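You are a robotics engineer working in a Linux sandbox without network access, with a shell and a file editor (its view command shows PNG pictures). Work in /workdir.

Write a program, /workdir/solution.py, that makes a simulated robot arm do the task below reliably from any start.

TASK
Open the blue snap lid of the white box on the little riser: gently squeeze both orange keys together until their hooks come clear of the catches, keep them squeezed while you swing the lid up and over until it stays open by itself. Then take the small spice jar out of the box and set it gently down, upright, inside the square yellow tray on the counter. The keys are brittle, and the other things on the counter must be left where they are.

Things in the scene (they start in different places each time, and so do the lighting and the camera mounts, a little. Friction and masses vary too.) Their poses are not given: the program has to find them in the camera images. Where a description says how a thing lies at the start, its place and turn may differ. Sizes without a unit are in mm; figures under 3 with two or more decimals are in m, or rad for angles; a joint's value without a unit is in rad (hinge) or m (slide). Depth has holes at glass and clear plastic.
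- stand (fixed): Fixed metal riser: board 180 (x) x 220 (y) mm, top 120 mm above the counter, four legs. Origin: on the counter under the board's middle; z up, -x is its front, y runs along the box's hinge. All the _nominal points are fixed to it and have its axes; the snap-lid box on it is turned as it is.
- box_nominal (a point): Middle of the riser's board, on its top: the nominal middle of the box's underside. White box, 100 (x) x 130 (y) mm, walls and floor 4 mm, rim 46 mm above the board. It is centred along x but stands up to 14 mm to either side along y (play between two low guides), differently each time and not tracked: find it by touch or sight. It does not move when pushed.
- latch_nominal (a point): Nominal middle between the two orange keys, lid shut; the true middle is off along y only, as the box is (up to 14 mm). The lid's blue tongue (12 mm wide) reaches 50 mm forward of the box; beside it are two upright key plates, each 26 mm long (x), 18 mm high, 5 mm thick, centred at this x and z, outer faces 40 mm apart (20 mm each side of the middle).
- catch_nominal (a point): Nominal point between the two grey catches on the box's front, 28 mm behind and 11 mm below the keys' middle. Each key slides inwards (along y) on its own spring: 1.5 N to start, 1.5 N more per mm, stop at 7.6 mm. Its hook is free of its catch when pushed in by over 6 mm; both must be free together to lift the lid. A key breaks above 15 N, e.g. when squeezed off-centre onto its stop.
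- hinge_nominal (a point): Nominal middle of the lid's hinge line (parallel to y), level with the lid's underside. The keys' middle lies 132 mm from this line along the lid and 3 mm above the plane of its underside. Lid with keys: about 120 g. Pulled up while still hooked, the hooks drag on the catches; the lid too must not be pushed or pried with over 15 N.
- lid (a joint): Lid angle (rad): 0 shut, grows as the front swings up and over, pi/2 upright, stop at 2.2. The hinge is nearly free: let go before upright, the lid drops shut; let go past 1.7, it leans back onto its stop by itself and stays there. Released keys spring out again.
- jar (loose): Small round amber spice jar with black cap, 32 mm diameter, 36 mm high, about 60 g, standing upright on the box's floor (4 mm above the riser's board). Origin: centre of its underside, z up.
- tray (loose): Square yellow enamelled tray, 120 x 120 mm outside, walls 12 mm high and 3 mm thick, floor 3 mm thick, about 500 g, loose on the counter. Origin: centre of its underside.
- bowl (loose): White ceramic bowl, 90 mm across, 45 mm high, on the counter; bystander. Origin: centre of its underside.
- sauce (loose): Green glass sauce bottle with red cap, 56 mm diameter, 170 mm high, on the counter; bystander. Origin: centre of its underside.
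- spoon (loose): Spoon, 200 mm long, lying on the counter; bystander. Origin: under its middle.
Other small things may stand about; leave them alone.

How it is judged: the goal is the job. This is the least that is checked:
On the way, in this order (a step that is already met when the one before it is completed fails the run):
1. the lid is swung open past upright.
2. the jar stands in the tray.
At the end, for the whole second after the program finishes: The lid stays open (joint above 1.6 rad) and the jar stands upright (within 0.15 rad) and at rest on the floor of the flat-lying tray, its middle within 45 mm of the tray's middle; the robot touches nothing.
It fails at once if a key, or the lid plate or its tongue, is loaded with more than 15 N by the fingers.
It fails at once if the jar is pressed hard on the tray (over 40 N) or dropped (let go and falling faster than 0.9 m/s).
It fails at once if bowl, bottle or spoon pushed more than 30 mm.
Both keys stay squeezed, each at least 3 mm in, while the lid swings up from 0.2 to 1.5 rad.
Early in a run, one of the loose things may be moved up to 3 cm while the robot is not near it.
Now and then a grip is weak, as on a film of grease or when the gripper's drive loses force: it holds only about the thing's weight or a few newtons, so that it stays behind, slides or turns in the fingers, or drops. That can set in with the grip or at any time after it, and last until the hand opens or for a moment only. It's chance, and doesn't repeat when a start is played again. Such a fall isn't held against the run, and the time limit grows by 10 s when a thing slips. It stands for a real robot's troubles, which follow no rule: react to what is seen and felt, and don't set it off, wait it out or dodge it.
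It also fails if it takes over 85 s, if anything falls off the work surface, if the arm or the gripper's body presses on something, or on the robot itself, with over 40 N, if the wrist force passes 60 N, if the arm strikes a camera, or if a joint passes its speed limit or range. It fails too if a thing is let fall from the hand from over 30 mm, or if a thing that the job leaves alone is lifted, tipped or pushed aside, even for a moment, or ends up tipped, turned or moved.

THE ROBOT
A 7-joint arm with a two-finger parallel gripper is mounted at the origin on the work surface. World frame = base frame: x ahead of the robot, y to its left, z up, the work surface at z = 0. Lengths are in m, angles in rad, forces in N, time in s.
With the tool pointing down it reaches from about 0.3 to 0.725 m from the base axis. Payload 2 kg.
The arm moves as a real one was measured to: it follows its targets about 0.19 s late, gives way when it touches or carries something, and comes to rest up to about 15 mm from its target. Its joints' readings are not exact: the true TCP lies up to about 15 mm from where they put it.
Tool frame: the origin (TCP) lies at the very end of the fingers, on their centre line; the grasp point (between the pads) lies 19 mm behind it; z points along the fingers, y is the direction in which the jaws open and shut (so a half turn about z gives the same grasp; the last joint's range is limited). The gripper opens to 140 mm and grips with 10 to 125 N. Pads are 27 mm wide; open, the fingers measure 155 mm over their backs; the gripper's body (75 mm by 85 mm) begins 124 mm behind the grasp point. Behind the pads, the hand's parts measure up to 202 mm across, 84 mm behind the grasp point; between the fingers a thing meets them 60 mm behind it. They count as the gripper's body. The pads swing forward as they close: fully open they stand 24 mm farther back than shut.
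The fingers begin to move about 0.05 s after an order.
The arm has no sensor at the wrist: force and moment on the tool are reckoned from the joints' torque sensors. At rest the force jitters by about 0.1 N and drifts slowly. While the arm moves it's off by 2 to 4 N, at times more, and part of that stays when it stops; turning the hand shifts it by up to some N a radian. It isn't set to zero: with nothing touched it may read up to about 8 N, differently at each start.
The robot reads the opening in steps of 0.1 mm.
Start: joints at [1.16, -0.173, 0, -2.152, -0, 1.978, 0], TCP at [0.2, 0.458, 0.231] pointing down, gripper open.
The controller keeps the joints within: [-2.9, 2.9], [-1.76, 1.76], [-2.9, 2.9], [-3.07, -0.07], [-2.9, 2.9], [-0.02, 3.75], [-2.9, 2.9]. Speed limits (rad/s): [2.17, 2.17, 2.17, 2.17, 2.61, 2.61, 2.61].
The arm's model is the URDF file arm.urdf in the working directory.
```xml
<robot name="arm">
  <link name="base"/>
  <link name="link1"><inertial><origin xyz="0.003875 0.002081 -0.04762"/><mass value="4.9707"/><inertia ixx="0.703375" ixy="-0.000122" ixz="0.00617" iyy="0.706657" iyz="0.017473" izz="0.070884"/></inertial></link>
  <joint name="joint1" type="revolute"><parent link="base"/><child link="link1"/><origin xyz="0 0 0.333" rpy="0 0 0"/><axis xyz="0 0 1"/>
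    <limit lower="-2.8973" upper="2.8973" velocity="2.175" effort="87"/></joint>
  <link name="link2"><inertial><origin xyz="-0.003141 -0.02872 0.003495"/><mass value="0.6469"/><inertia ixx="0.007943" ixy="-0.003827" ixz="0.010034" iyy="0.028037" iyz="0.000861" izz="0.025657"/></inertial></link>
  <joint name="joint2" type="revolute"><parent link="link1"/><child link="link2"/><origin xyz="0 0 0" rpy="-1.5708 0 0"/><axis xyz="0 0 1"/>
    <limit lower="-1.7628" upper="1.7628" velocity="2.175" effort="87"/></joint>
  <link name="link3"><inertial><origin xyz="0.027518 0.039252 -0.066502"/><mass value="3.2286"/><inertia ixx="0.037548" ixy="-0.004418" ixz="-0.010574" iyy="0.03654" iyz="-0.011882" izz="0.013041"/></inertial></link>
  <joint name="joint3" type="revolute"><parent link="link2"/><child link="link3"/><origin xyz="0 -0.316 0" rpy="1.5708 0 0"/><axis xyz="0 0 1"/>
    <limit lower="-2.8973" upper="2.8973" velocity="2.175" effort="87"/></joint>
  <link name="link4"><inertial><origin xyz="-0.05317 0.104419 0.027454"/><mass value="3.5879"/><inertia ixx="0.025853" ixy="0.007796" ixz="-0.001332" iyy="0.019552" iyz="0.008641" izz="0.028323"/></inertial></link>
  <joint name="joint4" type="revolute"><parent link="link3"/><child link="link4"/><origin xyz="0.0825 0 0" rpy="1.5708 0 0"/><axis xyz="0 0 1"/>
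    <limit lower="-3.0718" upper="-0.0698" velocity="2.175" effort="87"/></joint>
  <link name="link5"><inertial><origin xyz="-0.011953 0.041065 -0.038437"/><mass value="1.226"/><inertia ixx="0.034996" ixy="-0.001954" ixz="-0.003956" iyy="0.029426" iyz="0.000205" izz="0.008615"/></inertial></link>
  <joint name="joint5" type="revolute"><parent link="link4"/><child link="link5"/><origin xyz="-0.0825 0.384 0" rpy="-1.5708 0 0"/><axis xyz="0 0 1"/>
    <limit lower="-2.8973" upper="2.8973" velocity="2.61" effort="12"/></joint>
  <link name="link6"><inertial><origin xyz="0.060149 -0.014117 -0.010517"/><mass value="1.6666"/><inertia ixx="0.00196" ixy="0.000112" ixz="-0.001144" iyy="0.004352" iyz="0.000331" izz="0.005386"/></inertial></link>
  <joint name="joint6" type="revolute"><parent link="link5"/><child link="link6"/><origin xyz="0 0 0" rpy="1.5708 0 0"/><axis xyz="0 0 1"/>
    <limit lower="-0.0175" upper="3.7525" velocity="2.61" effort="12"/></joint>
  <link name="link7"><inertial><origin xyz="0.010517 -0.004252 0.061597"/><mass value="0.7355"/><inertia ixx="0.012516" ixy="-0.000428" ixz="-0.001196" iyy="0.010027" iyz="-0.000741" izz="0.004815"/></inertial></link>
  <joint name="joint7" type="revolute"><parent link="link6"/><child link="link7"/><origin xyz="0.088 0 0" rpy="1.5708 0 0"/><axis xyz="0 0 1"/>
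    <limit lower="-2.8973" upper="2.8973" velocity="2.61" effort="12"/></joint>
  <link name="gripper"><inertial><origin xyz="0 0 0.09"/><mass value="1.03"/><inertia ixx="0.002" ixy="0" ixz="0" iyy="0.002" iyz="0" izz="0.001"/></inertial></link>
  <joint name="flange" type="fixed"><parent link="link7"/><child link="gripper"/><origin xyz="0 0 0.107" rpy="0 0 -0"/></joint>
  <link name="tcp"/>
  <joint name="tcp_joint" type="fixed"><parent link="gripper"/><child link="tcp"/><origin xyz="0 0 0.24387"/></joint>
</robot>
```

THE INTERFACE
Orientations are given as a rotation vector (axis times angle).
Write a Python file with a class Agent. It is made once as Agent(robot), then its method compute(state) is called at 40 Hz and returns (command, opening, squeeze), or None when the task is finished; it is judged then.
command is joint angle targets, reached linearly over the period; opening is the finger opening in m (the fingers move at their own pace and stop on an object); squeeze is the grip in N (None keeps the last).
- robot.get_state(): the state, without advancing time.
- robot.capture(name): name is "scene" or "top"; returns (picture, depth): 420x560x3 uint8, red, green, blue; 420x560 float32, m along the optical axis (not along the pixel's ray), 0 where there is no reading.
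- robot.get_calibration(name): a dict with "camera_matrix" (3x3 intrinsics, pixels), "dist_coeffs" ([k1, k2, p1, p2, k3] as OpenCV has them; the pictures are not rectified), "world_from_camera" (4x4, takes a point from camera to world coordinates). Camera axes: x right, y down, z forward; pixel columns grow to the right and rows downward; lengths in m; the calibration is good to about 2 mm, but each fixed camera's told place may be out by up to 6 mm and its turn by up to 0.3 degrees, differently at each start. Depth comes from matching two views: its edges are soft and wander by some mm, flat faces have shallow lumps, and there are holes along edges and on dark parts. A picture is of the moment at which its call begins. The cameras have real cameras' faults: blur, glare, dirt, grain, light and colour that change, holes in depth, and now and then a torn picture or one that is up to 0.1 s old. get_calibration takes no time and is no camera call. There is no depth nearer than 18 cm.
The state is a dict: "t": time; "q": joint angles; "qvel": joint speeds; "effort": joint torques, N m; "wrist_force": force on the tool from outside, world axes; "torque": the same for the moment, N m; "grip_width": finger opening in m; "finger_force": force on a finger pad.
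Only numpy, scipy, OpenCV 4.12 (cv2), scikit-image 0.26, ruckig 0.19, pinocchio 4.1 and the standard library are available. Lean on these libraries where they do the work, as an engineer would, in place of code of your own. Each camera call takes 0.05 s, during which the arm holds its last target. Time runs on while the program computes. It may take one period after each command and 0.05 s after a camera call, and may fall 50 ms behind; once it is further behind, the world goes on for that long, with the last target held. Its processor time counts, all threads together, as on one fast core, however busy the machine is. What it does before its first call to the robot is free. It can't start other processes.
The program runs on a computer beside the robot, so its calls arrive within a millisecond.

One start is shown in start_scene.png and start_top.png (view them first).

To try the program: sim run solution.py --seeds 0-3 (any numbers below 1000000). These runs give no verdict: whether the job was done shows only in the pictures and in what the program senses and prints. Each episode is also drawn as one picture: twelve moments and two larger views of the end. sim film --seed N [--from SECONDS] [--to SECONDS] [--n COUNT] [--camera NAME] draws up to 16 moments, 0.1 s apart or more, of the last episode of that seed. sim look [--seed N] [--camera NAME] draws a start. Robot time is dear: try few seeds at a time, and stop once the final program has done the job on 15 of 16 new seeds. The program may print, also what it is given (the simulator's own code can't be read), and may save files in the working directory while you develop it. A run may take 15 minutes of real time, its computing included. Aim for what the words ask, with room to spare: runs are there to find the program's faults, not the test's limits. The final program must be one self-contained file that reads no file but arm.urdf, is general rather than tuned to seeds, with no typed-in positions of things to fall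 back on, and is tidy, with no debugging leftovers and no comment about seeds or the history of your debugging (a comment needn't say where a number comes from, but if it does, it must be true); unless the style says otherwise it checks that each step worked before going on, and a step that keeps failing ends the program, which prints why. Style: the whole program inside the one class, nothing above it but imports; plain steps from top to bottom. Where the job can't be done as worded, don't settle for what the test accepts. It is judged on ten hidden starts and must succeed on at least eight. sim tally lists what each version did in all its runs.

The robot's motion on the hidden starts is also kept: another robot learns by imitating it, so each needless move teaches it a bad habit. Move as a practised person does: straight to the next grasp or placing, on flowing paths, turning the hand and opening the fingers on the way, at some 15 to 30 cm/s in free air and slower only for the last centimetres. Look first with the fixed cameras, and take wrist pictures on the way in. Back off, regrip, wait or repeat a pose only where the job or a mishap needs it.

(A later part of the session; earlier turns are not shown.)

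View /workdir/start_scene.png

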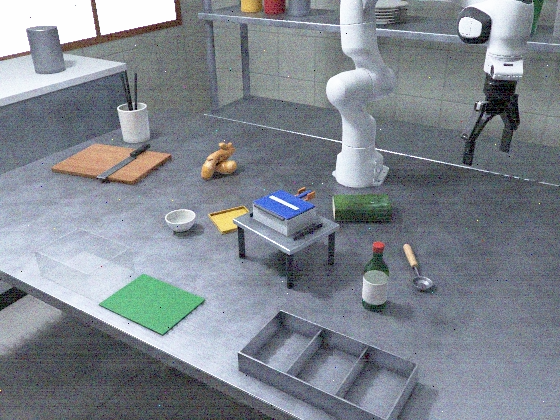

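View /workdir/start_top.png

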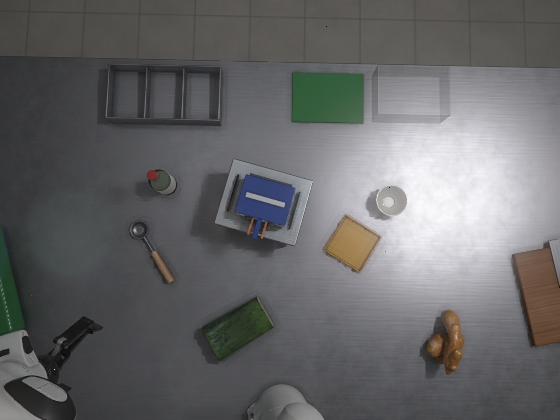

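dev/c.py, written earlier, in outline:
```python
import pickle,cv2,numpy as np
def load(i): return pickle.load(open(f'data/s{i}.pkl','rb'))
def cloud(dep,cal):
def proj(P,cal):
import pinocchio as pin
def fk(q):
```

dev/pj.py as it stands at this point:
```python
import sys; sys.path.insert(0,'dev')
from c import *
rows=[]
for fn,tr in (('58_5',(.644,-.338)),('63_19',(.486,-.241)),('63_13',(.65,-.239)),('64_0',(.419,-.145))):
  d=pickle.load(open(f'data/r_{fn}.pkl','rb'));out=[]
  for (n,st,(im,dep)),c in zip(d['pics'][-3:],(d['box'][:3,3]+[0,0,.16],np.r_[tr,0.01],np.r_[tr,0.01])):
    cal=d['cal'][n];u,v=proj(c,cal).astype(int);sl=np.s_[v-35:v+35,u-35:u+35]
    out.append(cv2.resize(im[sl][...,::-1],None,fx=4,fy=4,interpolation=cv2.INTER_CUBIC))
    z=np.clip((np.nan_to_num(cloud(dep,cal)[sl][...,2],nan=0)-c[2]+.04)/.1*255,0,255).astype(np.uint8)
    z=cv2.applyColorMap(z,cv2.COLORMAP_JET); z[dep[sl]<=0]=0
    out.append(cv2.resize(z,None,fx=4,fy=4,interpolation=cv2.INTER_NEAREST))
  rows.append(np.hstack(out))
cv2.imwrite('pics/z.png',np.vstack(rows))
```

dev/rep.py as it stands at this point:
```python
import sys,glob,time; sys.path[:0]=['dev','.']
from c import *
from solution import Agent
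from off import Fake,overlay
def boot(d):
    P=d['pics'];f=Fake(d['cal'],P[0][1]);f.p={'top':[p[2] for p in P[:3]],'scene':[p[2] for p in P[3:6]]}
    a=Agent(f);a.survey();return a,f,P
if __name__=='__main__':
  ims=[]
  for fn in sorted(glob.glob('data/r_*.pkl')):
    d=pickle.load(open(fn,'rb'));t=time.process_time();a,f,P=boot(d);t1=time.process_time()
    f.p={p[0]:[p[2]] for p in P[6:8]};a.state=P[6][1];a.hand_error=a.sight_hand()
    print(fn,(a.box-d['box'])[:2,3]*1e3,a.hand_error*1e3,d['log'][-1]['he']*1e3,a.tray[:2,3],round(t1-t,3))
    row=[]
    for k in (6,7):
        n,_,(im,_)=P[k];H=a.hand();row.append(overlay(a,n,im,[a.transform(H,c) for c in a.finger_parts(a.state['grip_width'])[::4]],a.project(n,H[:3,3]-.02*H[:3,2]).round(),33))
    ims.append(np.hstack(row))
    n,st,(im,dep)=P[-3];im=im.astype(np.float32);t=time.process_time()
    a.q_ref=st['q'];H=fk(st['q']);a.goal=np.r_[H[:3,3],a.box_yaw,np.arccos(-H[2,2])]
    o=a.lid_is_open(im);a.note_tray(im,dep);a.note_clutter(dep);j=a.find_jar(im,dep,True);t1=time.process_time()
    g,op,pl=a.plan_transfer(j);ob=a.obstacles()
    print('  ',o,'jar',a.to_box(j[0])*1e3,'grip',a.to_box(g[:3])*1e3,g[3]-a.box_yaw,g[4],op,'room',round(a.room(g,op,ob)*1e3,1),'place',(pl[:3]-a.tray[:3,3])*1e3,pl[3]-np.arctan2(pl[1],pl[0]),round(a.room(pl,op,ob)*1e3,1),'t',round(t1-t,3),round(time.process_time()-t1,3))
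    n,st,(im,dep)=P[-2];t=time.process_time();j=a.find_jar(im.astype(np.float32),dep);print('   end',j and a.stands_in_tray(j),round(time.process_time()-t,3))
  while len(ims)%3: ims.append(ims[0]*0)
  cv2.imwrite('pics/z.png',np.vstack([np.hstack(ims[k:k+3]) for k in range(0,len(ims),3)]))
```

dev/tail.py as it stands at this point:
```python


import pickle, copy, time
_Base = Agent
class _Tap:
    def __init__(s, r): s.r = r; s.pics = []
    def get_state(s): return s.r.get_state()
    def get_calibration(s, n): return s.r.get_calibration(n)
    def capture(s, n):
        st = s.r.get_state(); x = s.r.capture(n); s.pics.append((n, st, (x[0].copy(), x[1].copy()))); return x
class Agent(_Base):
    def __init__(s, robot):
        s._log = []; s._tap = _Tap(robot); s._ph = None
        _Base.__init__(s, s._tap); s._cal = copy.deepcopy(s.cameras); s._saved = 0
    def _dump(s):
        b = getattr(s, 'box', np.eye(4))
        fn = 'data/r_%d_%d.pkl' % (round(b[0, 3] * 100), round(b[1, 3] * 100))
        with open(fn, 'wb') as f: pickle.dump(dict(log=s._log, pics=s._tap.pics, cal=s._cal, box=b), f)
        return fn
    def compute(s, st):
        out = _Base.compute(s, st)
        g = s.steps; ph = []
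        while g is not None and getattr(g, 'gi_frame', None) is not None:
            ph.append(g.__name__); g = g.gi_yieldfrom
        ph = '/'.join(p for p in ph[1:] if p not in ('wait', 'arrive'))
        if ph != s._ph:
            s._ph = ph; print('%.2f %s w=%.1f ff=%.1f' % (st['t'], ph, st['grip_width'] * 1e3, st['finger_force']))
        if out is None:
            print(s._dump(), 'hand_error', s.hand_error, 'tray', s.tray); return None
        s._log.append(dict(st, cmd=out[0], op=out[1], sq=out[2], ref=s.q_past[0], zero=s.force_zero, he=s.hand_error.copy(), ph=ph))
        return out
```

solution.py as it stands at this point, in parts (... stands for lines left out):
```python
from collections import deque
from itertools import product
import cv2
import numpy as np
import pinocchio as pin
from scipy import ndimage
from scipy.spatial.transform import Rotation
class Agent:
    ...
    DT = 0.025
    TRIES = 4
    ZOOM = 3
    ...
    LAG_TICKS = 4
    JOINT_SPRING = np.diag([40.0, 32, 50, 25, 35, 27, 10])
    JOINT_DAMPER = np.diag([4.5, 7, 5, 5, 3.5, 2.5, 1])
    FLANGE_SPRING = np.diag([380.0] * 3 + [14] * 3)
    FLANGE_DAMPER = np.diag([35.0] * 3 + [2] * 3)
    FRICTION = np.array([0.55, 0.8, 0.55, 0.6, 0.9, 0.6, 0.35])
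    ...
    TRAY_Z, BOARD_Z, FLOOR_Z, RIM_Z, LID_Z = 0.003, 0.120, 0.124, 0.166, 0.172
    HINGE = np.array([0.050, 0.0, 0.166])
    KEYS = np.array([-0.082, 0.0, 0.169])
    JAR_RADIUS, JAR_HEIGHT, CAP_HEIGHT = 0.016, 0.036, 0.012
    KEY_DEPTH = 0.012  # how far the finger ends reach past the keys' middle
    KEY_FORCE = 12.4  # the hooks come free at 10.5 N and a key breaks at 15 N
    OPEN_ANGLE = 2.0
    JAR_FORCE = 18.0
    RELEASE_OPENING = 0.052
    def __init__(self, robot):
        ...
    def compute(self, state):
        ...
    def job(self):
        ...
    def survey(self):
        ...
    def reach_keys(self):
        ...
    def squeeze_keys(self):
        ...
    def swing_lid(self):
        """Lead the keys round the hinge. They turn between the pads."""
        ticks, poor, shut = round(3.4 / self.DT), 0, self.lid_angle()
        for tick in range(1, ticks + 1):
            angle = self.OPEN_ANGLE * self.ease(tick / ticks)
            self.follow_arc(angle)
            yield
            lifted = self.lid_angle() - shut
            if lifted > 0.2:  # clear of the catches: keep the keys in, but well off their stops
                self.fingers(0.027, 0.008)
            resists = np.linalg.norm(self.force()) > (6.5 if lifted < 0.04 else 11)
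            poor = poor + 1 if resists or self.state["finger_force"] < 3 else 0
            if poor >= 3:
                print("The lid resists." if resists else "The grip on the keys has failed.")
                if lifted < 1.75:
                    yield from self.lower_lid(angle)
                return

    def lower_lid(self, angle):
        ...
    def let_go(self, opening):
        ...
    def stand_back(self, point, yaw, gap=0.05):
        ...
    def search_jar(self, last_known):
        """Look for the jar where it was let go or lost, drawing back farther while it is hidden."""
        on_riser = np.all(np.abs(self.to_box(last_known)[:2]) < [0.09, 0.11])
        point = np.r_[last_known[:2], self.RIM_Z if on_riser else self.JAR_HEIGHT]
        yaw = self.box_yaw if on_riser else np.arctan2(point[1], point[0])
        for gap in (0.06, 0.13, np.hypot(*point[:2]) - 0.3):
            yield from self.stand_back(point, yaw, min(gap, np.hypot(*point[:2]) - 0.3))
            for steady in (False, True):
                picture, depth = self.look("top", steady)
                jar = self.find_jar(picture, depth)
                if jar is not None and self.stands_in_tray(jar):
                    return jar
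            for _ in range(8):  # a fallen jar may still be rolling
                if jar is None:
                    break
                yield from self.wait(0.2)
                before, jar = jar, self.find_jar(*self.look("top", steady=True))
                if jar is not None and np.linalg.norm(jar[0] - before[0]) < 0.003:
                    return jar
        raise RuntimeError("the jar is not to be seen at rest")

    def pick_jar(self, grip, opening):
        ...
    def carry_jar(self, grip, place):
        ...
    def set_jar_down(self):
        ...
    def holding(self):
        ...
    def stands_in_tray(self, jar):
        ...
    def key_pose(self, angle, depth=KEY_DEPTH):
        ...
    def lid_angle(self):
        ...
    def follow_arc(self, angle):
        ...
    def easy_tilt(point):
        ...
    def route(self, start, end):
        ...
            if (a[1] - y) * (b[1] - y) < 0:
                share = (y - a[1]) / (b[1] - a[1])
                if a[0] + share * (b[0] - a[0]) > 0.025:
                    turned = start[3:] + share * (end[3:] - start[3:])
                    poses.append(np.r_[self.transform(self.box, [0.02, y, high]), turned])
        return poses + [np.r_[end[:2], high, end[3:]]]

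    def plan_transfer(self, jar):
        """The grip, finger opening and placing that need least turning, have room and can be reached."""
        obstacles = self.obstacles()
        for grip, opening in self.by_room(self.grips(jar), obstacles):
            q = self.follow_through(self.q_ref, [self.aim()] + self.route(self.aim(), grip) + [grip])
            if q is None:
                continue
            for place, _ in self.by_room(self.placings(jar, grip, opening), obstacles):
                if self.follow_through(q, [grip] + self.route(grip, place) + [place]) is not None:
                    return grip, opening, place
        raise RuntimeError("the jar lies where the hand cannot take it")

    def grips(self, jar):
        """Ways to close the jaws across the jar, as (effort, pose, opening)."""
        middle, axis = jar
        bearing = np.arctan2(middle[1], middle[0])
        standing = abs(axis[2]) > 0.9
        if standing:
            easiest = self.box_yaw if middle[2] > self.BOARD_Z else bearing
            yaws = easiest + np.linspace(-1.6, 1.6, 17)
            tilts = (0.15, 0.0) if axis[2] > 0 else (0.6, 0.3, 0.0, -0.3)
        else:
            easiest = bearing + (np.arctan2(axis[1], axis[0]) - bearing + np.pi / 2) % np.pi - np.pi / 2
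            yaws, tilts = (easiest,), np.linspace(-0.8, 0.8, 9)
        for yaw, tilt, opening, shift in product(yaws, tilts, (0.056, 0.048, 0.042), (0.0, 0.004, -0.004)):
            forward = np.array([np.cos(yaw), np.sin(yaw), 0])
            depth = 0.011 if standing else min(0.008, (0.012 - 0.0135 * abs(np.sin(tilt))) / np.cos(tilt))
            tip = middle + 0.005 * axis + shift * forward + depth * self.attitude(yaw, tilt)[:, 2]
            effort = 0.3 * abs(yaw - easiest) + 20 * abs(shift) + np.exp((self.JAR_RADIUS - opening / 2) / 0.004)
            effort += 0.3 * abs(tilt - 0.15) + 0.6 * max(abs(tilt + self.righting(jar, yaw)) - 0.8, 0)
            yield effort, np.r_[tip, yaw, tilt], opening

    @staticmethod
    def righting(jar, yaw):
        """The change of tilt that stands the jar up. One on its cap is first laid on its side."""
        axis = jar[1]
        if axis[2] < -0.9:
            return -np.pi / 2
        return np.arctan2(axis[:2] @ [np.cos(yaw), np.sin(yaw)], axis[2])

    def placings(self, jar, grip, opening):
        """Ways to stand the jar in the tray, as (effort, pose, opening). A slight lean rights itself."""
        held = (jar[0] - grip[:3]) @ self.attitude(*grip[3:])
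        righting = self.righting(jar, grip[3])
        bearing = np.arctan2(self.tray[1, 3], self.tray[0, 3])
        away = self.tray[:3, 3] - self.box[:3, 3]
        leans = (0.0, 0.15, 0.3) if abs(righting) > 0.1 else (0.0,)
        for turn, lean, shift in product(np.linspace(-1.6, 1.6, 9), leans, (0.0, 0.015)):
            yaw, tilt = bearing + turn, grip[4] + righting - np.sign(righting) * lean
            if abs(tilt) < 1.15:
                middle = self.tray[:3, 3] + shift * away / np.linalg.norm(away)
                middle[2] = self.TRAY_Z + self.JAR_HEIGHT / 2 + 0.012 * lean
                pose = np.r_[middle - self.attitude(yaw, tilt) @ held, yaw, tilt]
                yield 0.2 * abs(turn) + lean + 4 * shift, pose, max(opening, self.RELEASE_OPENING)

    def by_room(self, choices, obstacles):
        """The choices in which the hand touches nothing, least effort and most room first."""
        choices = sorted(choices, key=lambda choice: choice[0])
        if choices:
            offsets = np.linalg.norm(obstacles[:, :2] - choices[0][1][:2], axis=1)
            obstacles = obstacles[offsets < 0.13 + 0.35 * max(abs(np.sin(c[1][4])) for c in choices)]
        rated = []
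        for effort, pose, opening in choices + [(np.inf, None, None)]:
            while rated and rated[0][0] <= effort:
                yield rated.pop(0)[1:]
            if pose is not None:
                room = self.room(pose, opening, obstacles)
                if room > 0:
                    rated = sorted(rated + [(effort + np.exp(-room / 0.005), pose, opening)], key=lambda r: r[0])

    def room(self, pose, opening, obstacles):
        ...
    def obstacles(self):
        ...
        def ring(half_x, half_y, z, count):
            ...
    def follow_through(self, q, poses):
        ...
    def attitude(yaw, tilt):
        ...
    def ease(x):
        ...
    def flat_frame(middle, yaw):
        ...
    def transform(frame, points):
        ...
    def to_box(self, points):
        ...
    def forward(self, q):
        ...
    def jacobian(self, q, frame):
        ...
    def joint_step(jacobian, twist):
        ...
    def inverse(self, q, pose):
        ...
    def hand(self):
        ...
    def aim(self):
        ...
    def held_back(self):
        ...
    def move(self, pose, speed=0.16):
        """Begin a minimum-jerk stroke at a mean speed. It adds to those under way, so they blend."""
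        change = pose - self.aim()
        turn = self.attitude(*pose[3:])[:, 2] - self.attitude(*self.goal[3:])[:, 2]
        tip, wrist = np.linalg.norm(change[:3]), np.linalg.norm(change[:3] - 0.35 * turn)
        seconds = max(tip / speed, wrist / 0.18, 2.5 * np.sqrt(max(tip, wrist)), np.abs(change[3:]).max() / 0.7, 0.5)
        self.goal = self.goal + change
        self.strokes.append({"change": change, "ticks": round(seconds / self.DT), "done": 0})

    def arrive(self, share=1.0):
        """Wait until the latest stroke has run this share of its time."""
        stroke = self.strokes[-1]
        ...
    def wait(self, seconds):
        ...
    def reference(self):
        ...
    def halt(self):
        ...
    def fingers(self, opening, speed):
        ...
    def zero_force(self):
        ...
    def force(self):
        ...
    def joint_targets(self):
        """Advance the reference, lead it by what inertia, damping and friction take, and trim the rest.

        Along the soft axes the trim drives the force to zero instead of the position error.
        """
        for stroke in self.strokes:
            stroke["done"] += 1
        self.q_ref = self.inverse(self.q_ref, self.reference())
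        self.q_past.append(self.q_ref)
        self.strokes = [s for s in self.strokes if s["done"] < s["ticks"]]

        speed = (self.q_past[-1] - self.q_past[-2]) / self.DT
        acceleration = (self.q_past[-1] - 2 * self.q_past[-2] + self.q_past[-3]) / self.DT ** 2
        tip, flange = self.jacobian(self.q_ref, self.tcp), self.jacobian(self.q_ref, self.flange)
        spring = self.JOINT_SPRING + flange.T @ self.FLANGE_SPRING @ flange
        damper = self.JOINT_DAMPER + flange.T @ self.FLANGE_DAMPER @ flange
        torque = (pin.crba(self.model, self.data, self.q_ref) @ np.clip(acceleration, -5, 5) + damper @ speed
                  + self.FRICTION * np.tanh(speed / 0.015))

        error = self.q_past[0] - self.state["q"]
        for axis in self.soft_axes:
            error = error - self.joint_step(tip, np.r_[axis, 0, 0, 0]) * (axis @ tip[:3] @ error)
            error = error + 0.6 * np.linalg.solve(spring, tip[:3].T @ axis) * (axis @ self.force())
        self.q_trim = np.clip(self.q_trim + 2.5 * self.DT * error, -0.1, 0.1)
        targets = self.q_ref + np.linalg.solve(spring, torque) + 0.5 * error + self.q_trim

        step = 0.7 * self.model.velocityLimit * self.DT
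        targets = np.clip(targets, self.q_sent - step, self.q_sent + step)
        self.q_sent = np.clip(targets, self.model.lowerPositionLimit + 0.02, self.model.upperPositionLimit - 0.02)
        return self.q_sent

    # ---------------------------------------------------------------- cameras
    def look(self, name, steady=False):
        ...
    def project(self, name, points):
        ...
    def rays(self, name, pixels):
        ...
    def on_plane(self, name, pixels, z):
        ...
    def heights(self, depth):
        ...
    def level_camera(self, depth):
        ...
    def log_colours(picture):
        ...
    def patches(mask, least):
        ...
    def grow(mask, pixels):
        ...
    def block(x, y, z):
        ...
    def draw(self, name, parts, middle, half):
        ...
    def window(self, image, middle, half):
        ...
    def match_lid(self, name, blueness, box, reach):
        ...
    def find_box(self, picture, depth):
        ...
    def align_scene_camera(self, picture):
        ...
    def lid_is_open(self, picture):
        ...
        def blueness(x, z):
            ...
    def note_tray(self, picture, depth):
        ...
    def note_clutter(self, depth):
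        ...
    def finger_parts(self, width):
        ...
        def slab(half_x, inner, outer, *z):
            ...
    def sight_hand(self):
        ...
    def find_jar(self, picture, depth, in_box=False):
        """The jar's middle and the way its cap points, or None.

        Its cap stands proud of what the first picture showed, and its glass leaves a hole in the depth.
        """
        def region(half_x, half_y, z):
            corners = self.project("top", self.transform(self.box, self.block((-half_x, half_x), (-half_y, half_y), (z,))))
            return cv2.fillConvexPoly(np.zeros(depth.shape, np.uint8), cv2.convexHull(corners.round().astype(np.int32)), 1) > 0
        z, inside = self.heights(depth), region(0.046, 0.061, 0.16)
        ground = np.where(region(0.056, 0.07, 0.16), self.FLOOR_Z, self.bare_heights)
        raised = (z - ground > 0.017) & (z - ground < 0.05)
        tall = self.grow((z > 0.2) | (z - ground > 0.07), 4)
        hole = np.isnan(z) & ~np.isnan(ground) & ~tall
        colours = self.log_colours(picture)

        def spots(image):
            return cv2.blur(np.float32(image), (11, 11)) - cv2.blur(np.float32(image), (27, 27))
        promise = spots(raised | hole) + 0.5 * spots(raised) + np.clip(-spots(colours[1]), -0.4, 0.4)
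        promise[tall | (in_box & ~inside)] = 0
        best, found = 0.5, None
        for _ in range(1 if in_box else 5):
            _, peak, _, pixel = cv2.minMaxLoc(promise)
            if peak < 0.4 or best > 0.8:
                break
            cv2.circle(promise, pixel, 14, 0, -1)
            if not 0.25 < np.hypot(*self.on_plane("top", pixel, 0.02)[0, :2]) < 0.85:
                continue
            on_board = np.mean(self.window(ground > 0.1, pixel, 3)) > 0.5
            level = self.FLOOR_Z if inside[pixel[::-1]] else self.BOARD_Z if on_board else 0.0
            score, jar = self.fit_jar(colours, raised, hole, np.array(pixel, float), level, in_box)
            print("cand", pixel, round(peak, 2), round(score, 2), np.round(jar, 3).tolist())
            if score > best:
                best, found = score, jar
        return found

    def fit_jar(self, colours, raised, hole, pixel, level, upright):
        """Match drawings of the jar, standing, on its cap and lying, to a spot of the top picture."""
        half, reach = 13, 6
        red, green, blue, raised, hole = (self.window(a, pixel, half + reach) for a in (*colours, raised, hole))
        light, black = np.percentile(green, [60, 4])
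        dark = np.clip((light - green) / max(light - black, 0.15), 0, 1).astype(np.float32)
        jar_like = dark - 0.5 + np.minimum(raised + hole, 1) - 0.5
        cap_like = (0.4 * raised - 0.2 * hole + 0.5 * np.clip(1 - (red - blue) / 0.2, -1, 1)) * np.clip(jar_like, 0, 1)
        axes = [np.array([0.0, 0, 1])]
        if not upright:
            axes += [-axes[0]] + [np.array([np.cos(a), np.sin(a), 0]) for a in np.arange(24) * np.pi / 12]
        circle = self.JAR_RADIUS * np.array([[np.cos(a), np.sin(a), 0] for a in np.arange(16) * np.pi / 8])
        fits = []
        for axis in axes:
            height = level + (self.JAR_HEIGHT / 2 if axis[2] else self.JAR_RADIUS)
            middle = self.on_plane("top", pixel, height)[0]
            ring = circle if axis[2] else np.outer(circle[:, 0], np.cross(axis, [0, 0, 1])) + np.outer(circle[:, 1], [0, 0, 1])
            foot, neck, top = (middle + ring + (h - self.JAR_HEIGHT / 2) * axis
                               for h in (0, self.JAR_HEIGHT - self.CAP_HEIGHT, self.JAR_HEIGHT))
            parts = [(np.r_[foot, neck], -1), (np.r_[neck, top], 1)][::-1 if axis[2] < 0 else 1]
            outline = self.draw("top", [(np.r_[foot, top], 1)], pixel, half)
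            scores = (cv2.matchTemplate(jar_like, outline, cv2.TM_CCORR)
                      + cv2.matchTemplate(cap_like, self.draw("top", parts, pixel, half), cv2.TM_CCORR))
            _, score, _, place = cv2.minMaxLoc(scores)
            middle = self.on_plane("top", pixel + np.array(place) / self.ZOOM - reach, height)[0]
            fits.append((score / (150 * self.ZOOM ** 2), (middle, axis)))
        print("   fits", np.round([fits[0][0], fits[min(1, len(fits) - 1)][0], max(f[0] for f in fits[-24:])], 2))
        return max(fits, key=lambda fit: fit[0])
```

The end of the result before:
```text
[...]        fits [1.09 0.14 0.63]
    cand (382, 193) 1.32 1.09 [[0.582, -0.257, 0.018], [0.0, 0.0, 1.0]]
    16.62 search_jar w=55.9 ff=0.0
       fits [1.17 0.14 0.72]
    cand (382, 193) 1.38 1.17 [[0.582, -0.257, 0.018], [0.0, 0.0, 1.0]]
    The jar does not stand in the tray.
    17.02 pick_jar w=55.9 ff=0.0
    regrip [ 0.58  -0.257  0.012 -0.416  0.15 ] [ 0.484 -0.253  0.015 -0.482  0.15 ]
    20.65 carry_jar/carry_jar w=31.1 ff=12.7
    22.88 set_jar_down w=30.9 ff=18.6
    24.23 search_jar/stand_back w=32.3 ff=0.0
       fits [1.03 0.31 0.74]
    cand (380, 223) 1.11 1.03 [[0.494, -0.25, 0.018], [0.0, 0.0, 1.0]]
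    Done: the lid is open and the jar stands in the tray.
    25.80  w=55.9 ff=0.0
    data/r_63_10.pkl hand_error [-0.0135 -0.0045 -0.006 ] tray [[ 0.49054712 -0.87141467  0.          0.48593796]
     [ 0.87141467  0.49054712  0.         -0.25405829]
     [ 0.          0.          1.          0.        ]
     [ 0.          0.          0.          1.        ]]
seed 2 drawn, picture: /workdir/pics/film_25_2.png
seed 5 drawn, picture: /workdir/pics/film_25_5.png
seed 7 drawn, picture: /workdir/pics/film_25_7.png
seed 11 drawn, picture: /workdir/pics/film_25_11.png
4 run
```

```bash
cd /workdir; cat > dev/pj.py <<'E'
import sys; sys.path.insert(0,'dev')
from c import *
ims=[]
for fn,t,px in (('63_12',18.9,(385,178)),('63_12',19.4,(385,178)),('63_12',29.3,(361,167)),('51_9',20.5,(361,215)),('51_6',18,(341,252)),('64_0',18,(333,253)),('63_10',16.9,(382,193)),('58_5',17.8,(278,176))):
    d=pickle.load(open(f'data/r_{fn}.pkl','rb'))
    n,st,(im,dep)=min([p for p in d['pics'] if p[0]=='top'],key=lambda p:abs(p[1]['t']-t));u,v=px;sl=np.s_[v-24:v+24,u-24:u+24]
    a=cv2.resize(im[sl][...,::-1],None,fx=8,fy=8,interpolation=cv2.INTER_CUBIC)
    z=np.clip((np.nan_to_num(cloud(dep,d['cal']['top'])[sl][...,2],nan=0)+.01)/.07*255,0,255).astype(np.uint8)
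    z=cv2.applyColorMap(z,cv2.COLORMAP_JET); z[dep[sl]<=0]=0
    ims.append(np.vstack([a,cv2.resize(z,None,fx=8,fy=8,interpolation=cv2.INTER_NEAREST)]))
cv2.imwrite('pics/z.png',np.vstack([np.hstack(ims[:4]),np.hstack(ims[4:])]))
E
python3 dev/pj.py; sim film --seed 2 --from 15.5 --to 28 --n 16
```

View /workdir/pics/z.png

```text
picture: /workdir/pics/part_0_2.png
```

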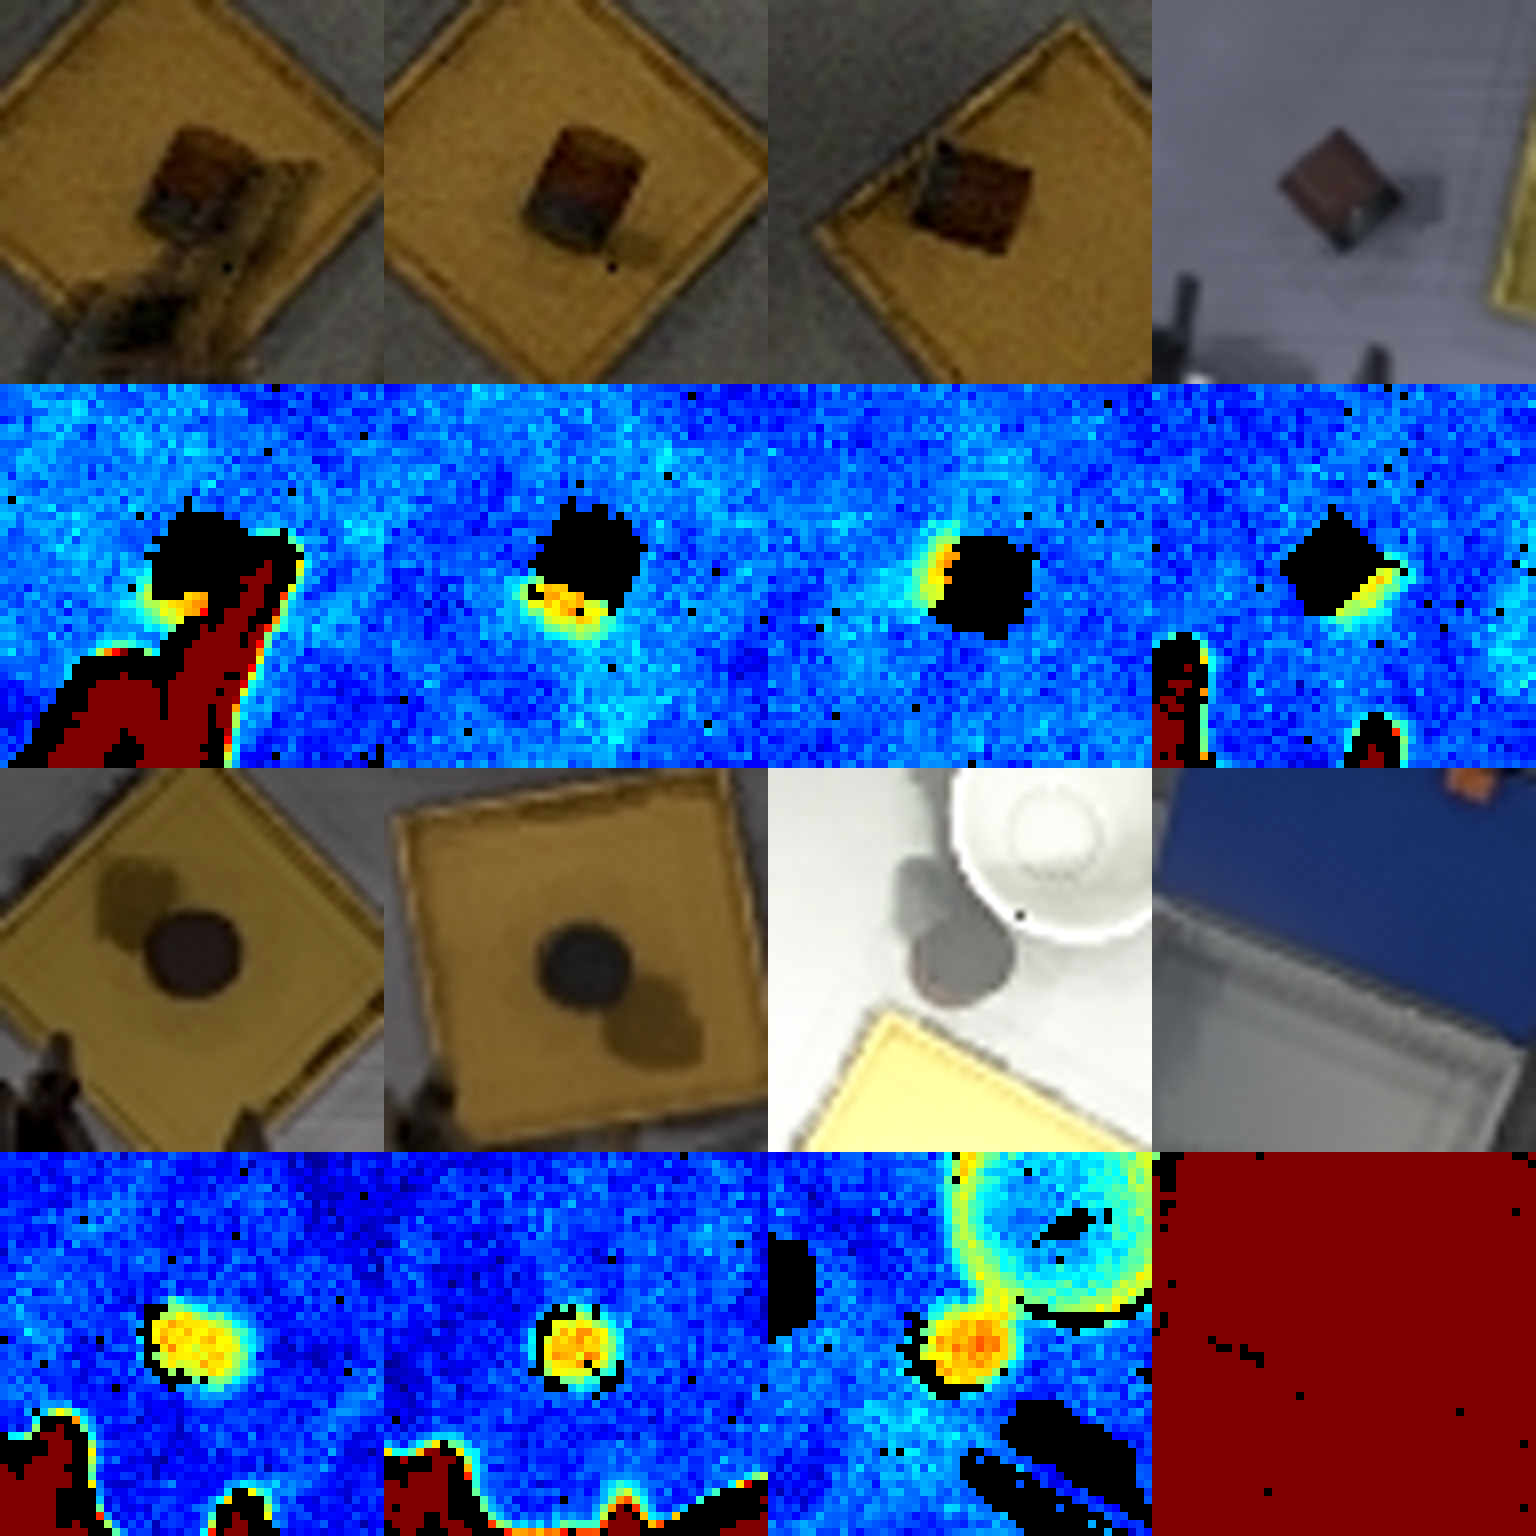

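```bash
cd /workdir; python3 - <<'E'
s=open('solution.py').read()
def rep(a,b):
    global s
    assert s.count(a)==1,(s.count(a),a)
    s=s.replace(a,b)
def between(a,b,new):
    global s
    i=s.index(a);j=s.index(b,i);s=s[:i]+new+s[j:]
rep('self.state["finger_force"] < 3 else','self.state["finger_force"] < 6 else')
rep("TRIES = 4","TRIES = 5")
between("            for steady in (False, True):",'        raise RuntimeError("the jar is not to be seen','''            jar = self.find_jar(*self.look("top"))
            if jar is not None and self.stands_in_tray(jar):
                return jar
            for _ in range(10):  # a fallen jar may still be rolling
                yield from self.wait(0.1)
                before, jar = jar, self.find_jar(*self.look("top", steady=True))
                if jar is None:
                    break
                if before is not None and np.linalg.norm(jar[0] - before[0]) < 0.002:
                    return jar
''')
between("    def plan_transfer","    def by_room",'''    def plan_transfer(self, jar):
        """The grip, finger opening and placing that need least turning, have room and can be reached.

        A fallen jar that cannot be stood up from where it lies is first laid in the tray, where there is room.
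        """
        obstacles = self.obstacles()
        for stand_up in (True, False):
            for grip, opening in self.by_room(self.grips(jar, stand_up), obstacles):
                q = self.follow_through(self.q_ref, [self.aim()] + self.route(self.aim(), grip) + [grip])
                if q is None:
                    continue
                righting = self.righting(jar, grip[3]) if stand_up else 0.0
                for place, _ in self.by_room(self.placings(jar, grip, opening, righting), obstacles):
                    if self.follow_through(q, [grip] + self.route(grip, place) + [place]) is not None:
                        return grip, opening, place
        raise RuntimeError("the jar lies where the hand cannot take it")

    def grips(self, jar, stand_up):
        """Ways to close the jaws on the jar, as (effort, pose, opening)."""
        middle, axis = jar
        bearing = np.arctan2(middle[1], middle[0])
        easiest = self.box_yaw if middle[2] > self.BOARD_Z else bearing
        if axis[2]:
            point, height = middle + [0, 0, 0.005], 0.023
            yaws, depths = easiest + np.linspace(-1.6, 1.6, 17), (0.011,)
        else:
            point, height = middle, self.JAR_RADIUS
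            yaws = np.arctan2(axis[1], axis[0]) + np.array([0] if stand_up else [0, np.pi / 2])
            yaws, depths = bearing + (yaws - bearing + np.pi / 2) % np.pi - np.pi / 2, (0.008, 0.004)
        tilts = np.linspace(-0.8, 0.8, 9) if stand_up and axis[2] < 1 else (0.15, 0.0)
        for yaw, tilt, depth, opening, shift in product(yaws, tilts, depths, (0.056, 0.048, 0.042),
                                                        (0.0, 0.004, -0.004, 0.008, -0.008)):
            effort = 0.3 * abs(yaw - easiest) + 0.3 * abs(tilt - 0.15) + 5000 * shift ** 2 - 20 * depth
            effort += np.exp((self.JAR_RADIUS - opening / 2) / 0.004)
            if stand_up:
                effort += 0.6 * max(abs(tilt + self.righting(jar, yaw)) - 0.8, 0)
            depth = min(depth, (height - 0.005 - 0.0135 * abs(np.sin(tilt))) / np.cos(tilt))  # pad corner off the floor
            ahead = shift + depth * np.sin(tilt)
            tip = point + [ahead * np.cos(yaw), ahead * np.sin(yaw), -depth * np.cos(tilt)]
            yield effort, np.r_[tip, yaw, tilt], opening

    @staticmethod
    def righting(jar, yaw):
        """The change of tilt that stands the jar up. One on its cap is first laid on its side."""
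        axis = jar[1]
        if axis[2] < 0:
            return -np.pi / 2
        return np.arctan2(axis[0] * np.cos(yaw) + axis[1] * np.sin(yaw), axis[2])

    def placings(self, jar, grip, opening, righting):
        """Ways to put the jar in the tray, as (effort, pose, opening). A slight lean rights itself."""
        held = (jar[0] - grip[:3]) @ self.attitude(*grip[3:])
        bearing = np.arctan2(self.tray[1, 3], self.tray[0, 3])
        away = self.tray[:3, 3] - self.box[:3, 3]
        leans = (0.0, 0.15, 0.3) if righting else (0.0,)
        for turn, lean, shift in product(np.linspace(-1.6, 1.6, 9), leans, (0.0, 0.015)):
            yaw, tilt = bearing + turn, grip[4] + righting - np.sign(righting) * lean
            if abs(tilt) < 1.15:
                middle = self.tray[:3, 3] + shift * away / np.linalg.norm(away)
                middle[2] = self.TRAY_Z + self.JAR_HEIGHT / 2 + 0.012 * lean
                pose = np.r_[middle - self.attitude(yaw, tilt) @ held, yaw, tilt]
                yield 0.2 * abs(turn) + lean + 4 * shift, pose, max(opening, self.RELEASE_OPENING)

''')
between("        change = pose - self.aim()\n","        self.goal = self.goal + change",'''        change = pose - self.aim()
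        q, joints = self.q_ref, []
        for way in np.r_[np.linspace(self.reference(), self.goal, 3), np.linspace(self.goal, self.goal + change, 5)[1:]]:
            q = self.inverse(q, way)
            joints.append(q)
        turn = self.attitude(*pose[3:])[:, 2] - self.attitude(*self.goal[3:])[:, 2]
        tip, wrist = np.linalg.norm(change[:3]), np.linalg.norm(change[:3] - 0.35 * turn)
        sweep = 4 * np.abs(np.diff(joints[2:], axis=0)).max()
        seconds = max(tip / speed, wrist / 0.18, sweep / 0.65, 2.5 * np.sqrt(max(tip, wrist)), 0.5)
''')
rep("step = 0.7 * self.model","step = 0.65 * self.model")
between("        def region(half_x","        colours = self.log_colours(picture)",'''        def region(x, half_y):
            corners = self.project("top", self.transform(self.box, self.block(x, (-half_y, half_y), (0.16,))))
            hull = cv2.convexHull(corners.round().astype(np.int32))
            return cv2.fillConvexPoly(np.zeros(depth.shape, np.uint8), hull, 1) > 0
        z, inside = self.heights(depth), region((-0.046, 0.046), 0.061)
        ground = np.where(region((-0.1, 0.056), 0.07) & (self.bare_heights > 0.13), self.FLOOR_Z, self.bare_heights)
        ground[inside] = self.FLOOR_Z
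        tall = self.grow((z > 0.2) | (z - ground > 0.07), 4) | region((0.048, 0.12), 0.07)
        raised = (z - ground > 0.017) & (z - ground < 0.05) & ~tall
        hole = np.isnan(z) & ~np.isnan(ground) & ~tall
''')
between('            if not 0.25 < np.hypot(*self.on_plane("top", pixel','            score, jar = self.fit_jar','''            spot = self.on_plane("top", pixel, 0.02)[0]
            if not 0.25 < np.hypot(*spot[:2]) < 0.85:
                continue
            if inside[pixel[::-1]]:
                level = self.FLOOR_Z
            elif np.mean(self.window(ground > 0.1, pixel, 3)) > 0.5:
                level = self.BOARD_Z
            else:
                level = self.TRAY_Z if np.abs((spot - self.tray[:3, 3]) @ self.tray[:3, :2]).max() < 0.06 else 0.0
''')
rep("        red, green, blue, raised, hole = (self.window(a, pixel, half + reach) for a in (*colours, raised, hole))","        red, green, raised, hole = (self.window(a, pixel, half + reach) for a in (*colours[:2], raised, hole))")
rep("(0.4 * raised - 0.2 * hole + 0.5 * np.clip(1 - (red - blue) / 0.2, -1, 1))","(0.6 * raised - 0.3 * hole + 0.4 * np.clip(1 - (red - green) / 0.17, -1, 1))")
rep("fits.append((score / (150 * self.ZOOM ** 2), (middle, axis)))","fits.append((score / (150 * self.ZOOM ** 2) + 0.05 * axis[2], (middle, axis)))")
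rep("best, found = 0.5, None","best, found = 0.6, None")
rep("best > 0.8","best > 0.9")
open('solution.py','w').write(s)
E
sed -i "s/'tray', s.tray)/'tray', None if s.tray is None else s.tray[:2, 3])/" dev/tail.py
cat > dev/rep2.py <<'E'
import sys,glob,time,io,contextlib; sys.path[:0]=['dev','.']
from rep import *
for fn in sorted(glob.glob('data/r_*.pkl')):
    d=pickle.load(open(fn,'rb'));a,f,P=boot(d);print(fn);first=True;last=0
    for n,st,(im,dep) in P[8:]:
        if n!='top' or st['t']-last<.3: continue
        im=im.astype(np.float32);last=st['t']
        if not a.lid_is_open(im): print('   lid not open',last);continue
        if first: a.note_tray(im,dep)
        b=io.StringIO()
        with contextlib.redirect_stdout(b): j=a.find_jar(im,dep,first)
        L=b.getvalue().split('\n');first=False
        print('  %.1f'%last,None if j is None else np.round(j,3).tolist(),[l[8:] for l in L if 'fits' in l])
E
OMP_NUM_THREADS=1 python3 dev/rep2.py
```

```text
data/r_51_6.pkl
  11.1 [[0.481, 0.058, 0.142], [0.0, 0.0, 1.0]] ['[0.92 0.92 0.92]']
  17.9 [[0.447, -0.156, 0.021], [0.0, 0.0, 1.0]] ['[0.85 0.29 0.5 ]', '[ 0.01 -0.12  0.03]', '[-0.09 -0.21 -0.21]']
data/r_51_9.pkl
  10.9 [[0.479, 0.103, 0.142], [0.0, 0.0, 1.0]] ['[1.37 1.37 1.37]']
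  20.2 [[0.537, -0.224, 0.016], [-0.707, -0.707, 0.0]] ['[0.55 0.73 0.96]']
  20.6 [[0.537, -0.224, 0.016], [-0.707, -0.707, 0.0]] ['[0.59 0.7  1.03]']
  31.8 [[0.531, -0.347, 0.021], [0.0, 0.0, 1.0]] ['[1.18 0.05 0.73]']
data/r_52_-2.pkl
  11.3 [[0.51, 0.004, 0.142], [0.0, 0.0, 1.0]] ['[1.12 1.12 1.12]']
  18.3 [[0.401, -0.22, 0.021], [0.0, 0.0, 1.0]] ['[1.2  0.14 0.62]']
data/r_55_10.pkl
  11.3 [[0.536, 0.086, 0.142], [0.0, 0.0, 1.0]] ['[1.18 1.18 1.18]']
  18.3 [[0.574, -0.198, 0.021], [0.0, 0.0, 1.0]] ['[1.12 0.16 0.68]']
data/r_58_4.pkl
  11.4 [[0.563, 0.04, 0.142], [0.0, 0.0, 1.0]] ['[1.3 1.3 1.3]']
  18.9 [[0.526, -0.259, 0.021], [0.0, 0.0, 1.0]] ['[1.2  0.12 0.69]']
data/r_58_5.pkl
  11.1 [[0.566, 0.06, 0.142], [0.0, 0.0, 1.0]] ['[1.29 1.29 1.29]']
  17.8 None ['[0.58 0.4  0.46]', '[-0.22 -0.34 -0.17]', '[-0.08 -0.18 -0.09]', '[0.24 0.11 0.22]']
data/r_62_9.pkl
  11.2 [[0.605, 0.089, 0.142], [0.0, 0.0, 1.0]] ['[1.41 1.41 1.41]']
  15.5 [[0.607, 0.093, 0.142], [0.0, 0.0, 1.0]] ['[1.46 0.11 0.85]']
  15.9 [[0.608, 0.093, 0.142], [0.0, 0.0, 1.0]] ['[1.52 0.11 0.89]']
  23.6 [[0.515, -0.169, 0.021], [0.0, 0.0, 1.0]] ['[1.24 0.19 0.74]']
data/r_63_10.pkl
  11.2 [[0.626, 0.103, 0.142], [0.0, 0.0, 1.0]] ['[1.32 1.32 1.32]']
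  16.6 [[0.582, -0.257, 0.018], [0.0, 0.0, 1.0]] ['[1.38 0.05 0.8 ]']
  17.0 [[0.583, -0.258, 0.018], [0.0, 0.0, 1.0]] ['[1.31 0.05 0.77]']
  25.8 [[0.494, -0.249, 0.021], [0.0, 0.0, 1.0]] ['[1.2  0.1  0.76]']
data/r_63_12.pkl
  11.1 [[0.613, 0.134, 0.142], [0.0, 0.0, 1.0]] ['[1.29 1.29 1.29]']
  19.0 None ['[0.1  0.41 0.39]', '[-0.41 -0.38 -0.25]', '[ 0.05 -0.07 -0.08]']
  19.3 [[0.64, -0.248, 0.019], [-0.866, 0.5, 0.0]] ['[0.49 1.03 1.18]']
  19.6 [[0.641, -0.248, 0.019], [-0.866, 0.5, 0.0]] ['[0.5  1.04 1.19]']
  28.9 [[0.672, -0.182, 0.019], [0.259, 0.966, 0.0]] ['[0.44 0.98 1.14]']
  29.3 [[0.671, -0.182, 0.019], [0.259, 0.966, 0.0]] ['[0.45 0.97 1.18]']
  29.7 [[0.672, -0.182, 0.019], [0.259, 0.966, 0.0]] ['[0.48 0.97 1.19]']
data/r_63_13.pkl
   lid not open 8.3833
   lid not open 9.0333
  16.9 [[0.613, 0.134, 0.142], [0.0, 0.0, 1.0]] ['[1.24 1.24 1.24]']
  23.3 None ['[0.37 0.21 0.32]', '[ 0.13 -0.35 -0.12]', '[-0.08 -0.19 -0.09]']
data/r_63_19.pkl
  11.2 [[0.618, 0.166, 0.142], [0.0, 0.0, 1.0]] ['[1.58 1.58 1.58]']
  18.0 [[0.484, -0.234, 0.021], [0.0, 0.0, 1.0]] ['[1.11 0.13 0.62]']
data/r_64_0.pkl
  11.7 [[0.625, -0.009, 0.142], [0.0, 0.0, 1.0]] ['[1.31 1.31 1.31]']
  18.0 [[0.414, -0.14, 0.021], [0.0, 0.0, 1.0]] ['[0.79 0.08 0.38]', '[-0.09 -0.31 -0.28]', '[-0.05 -0.32 -0.25]']
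data/r_66_2.pkl
  11.8 [[0.635, 0.03, 0.142], [0.0, 0.0, 1.0]] ['[1.47 1.47 1.47]']
  18.9 [[0.547, -0.146, 0.021], [0.0, 0.0, 1.0]] ['[1.01 0.13 0.52]']
```

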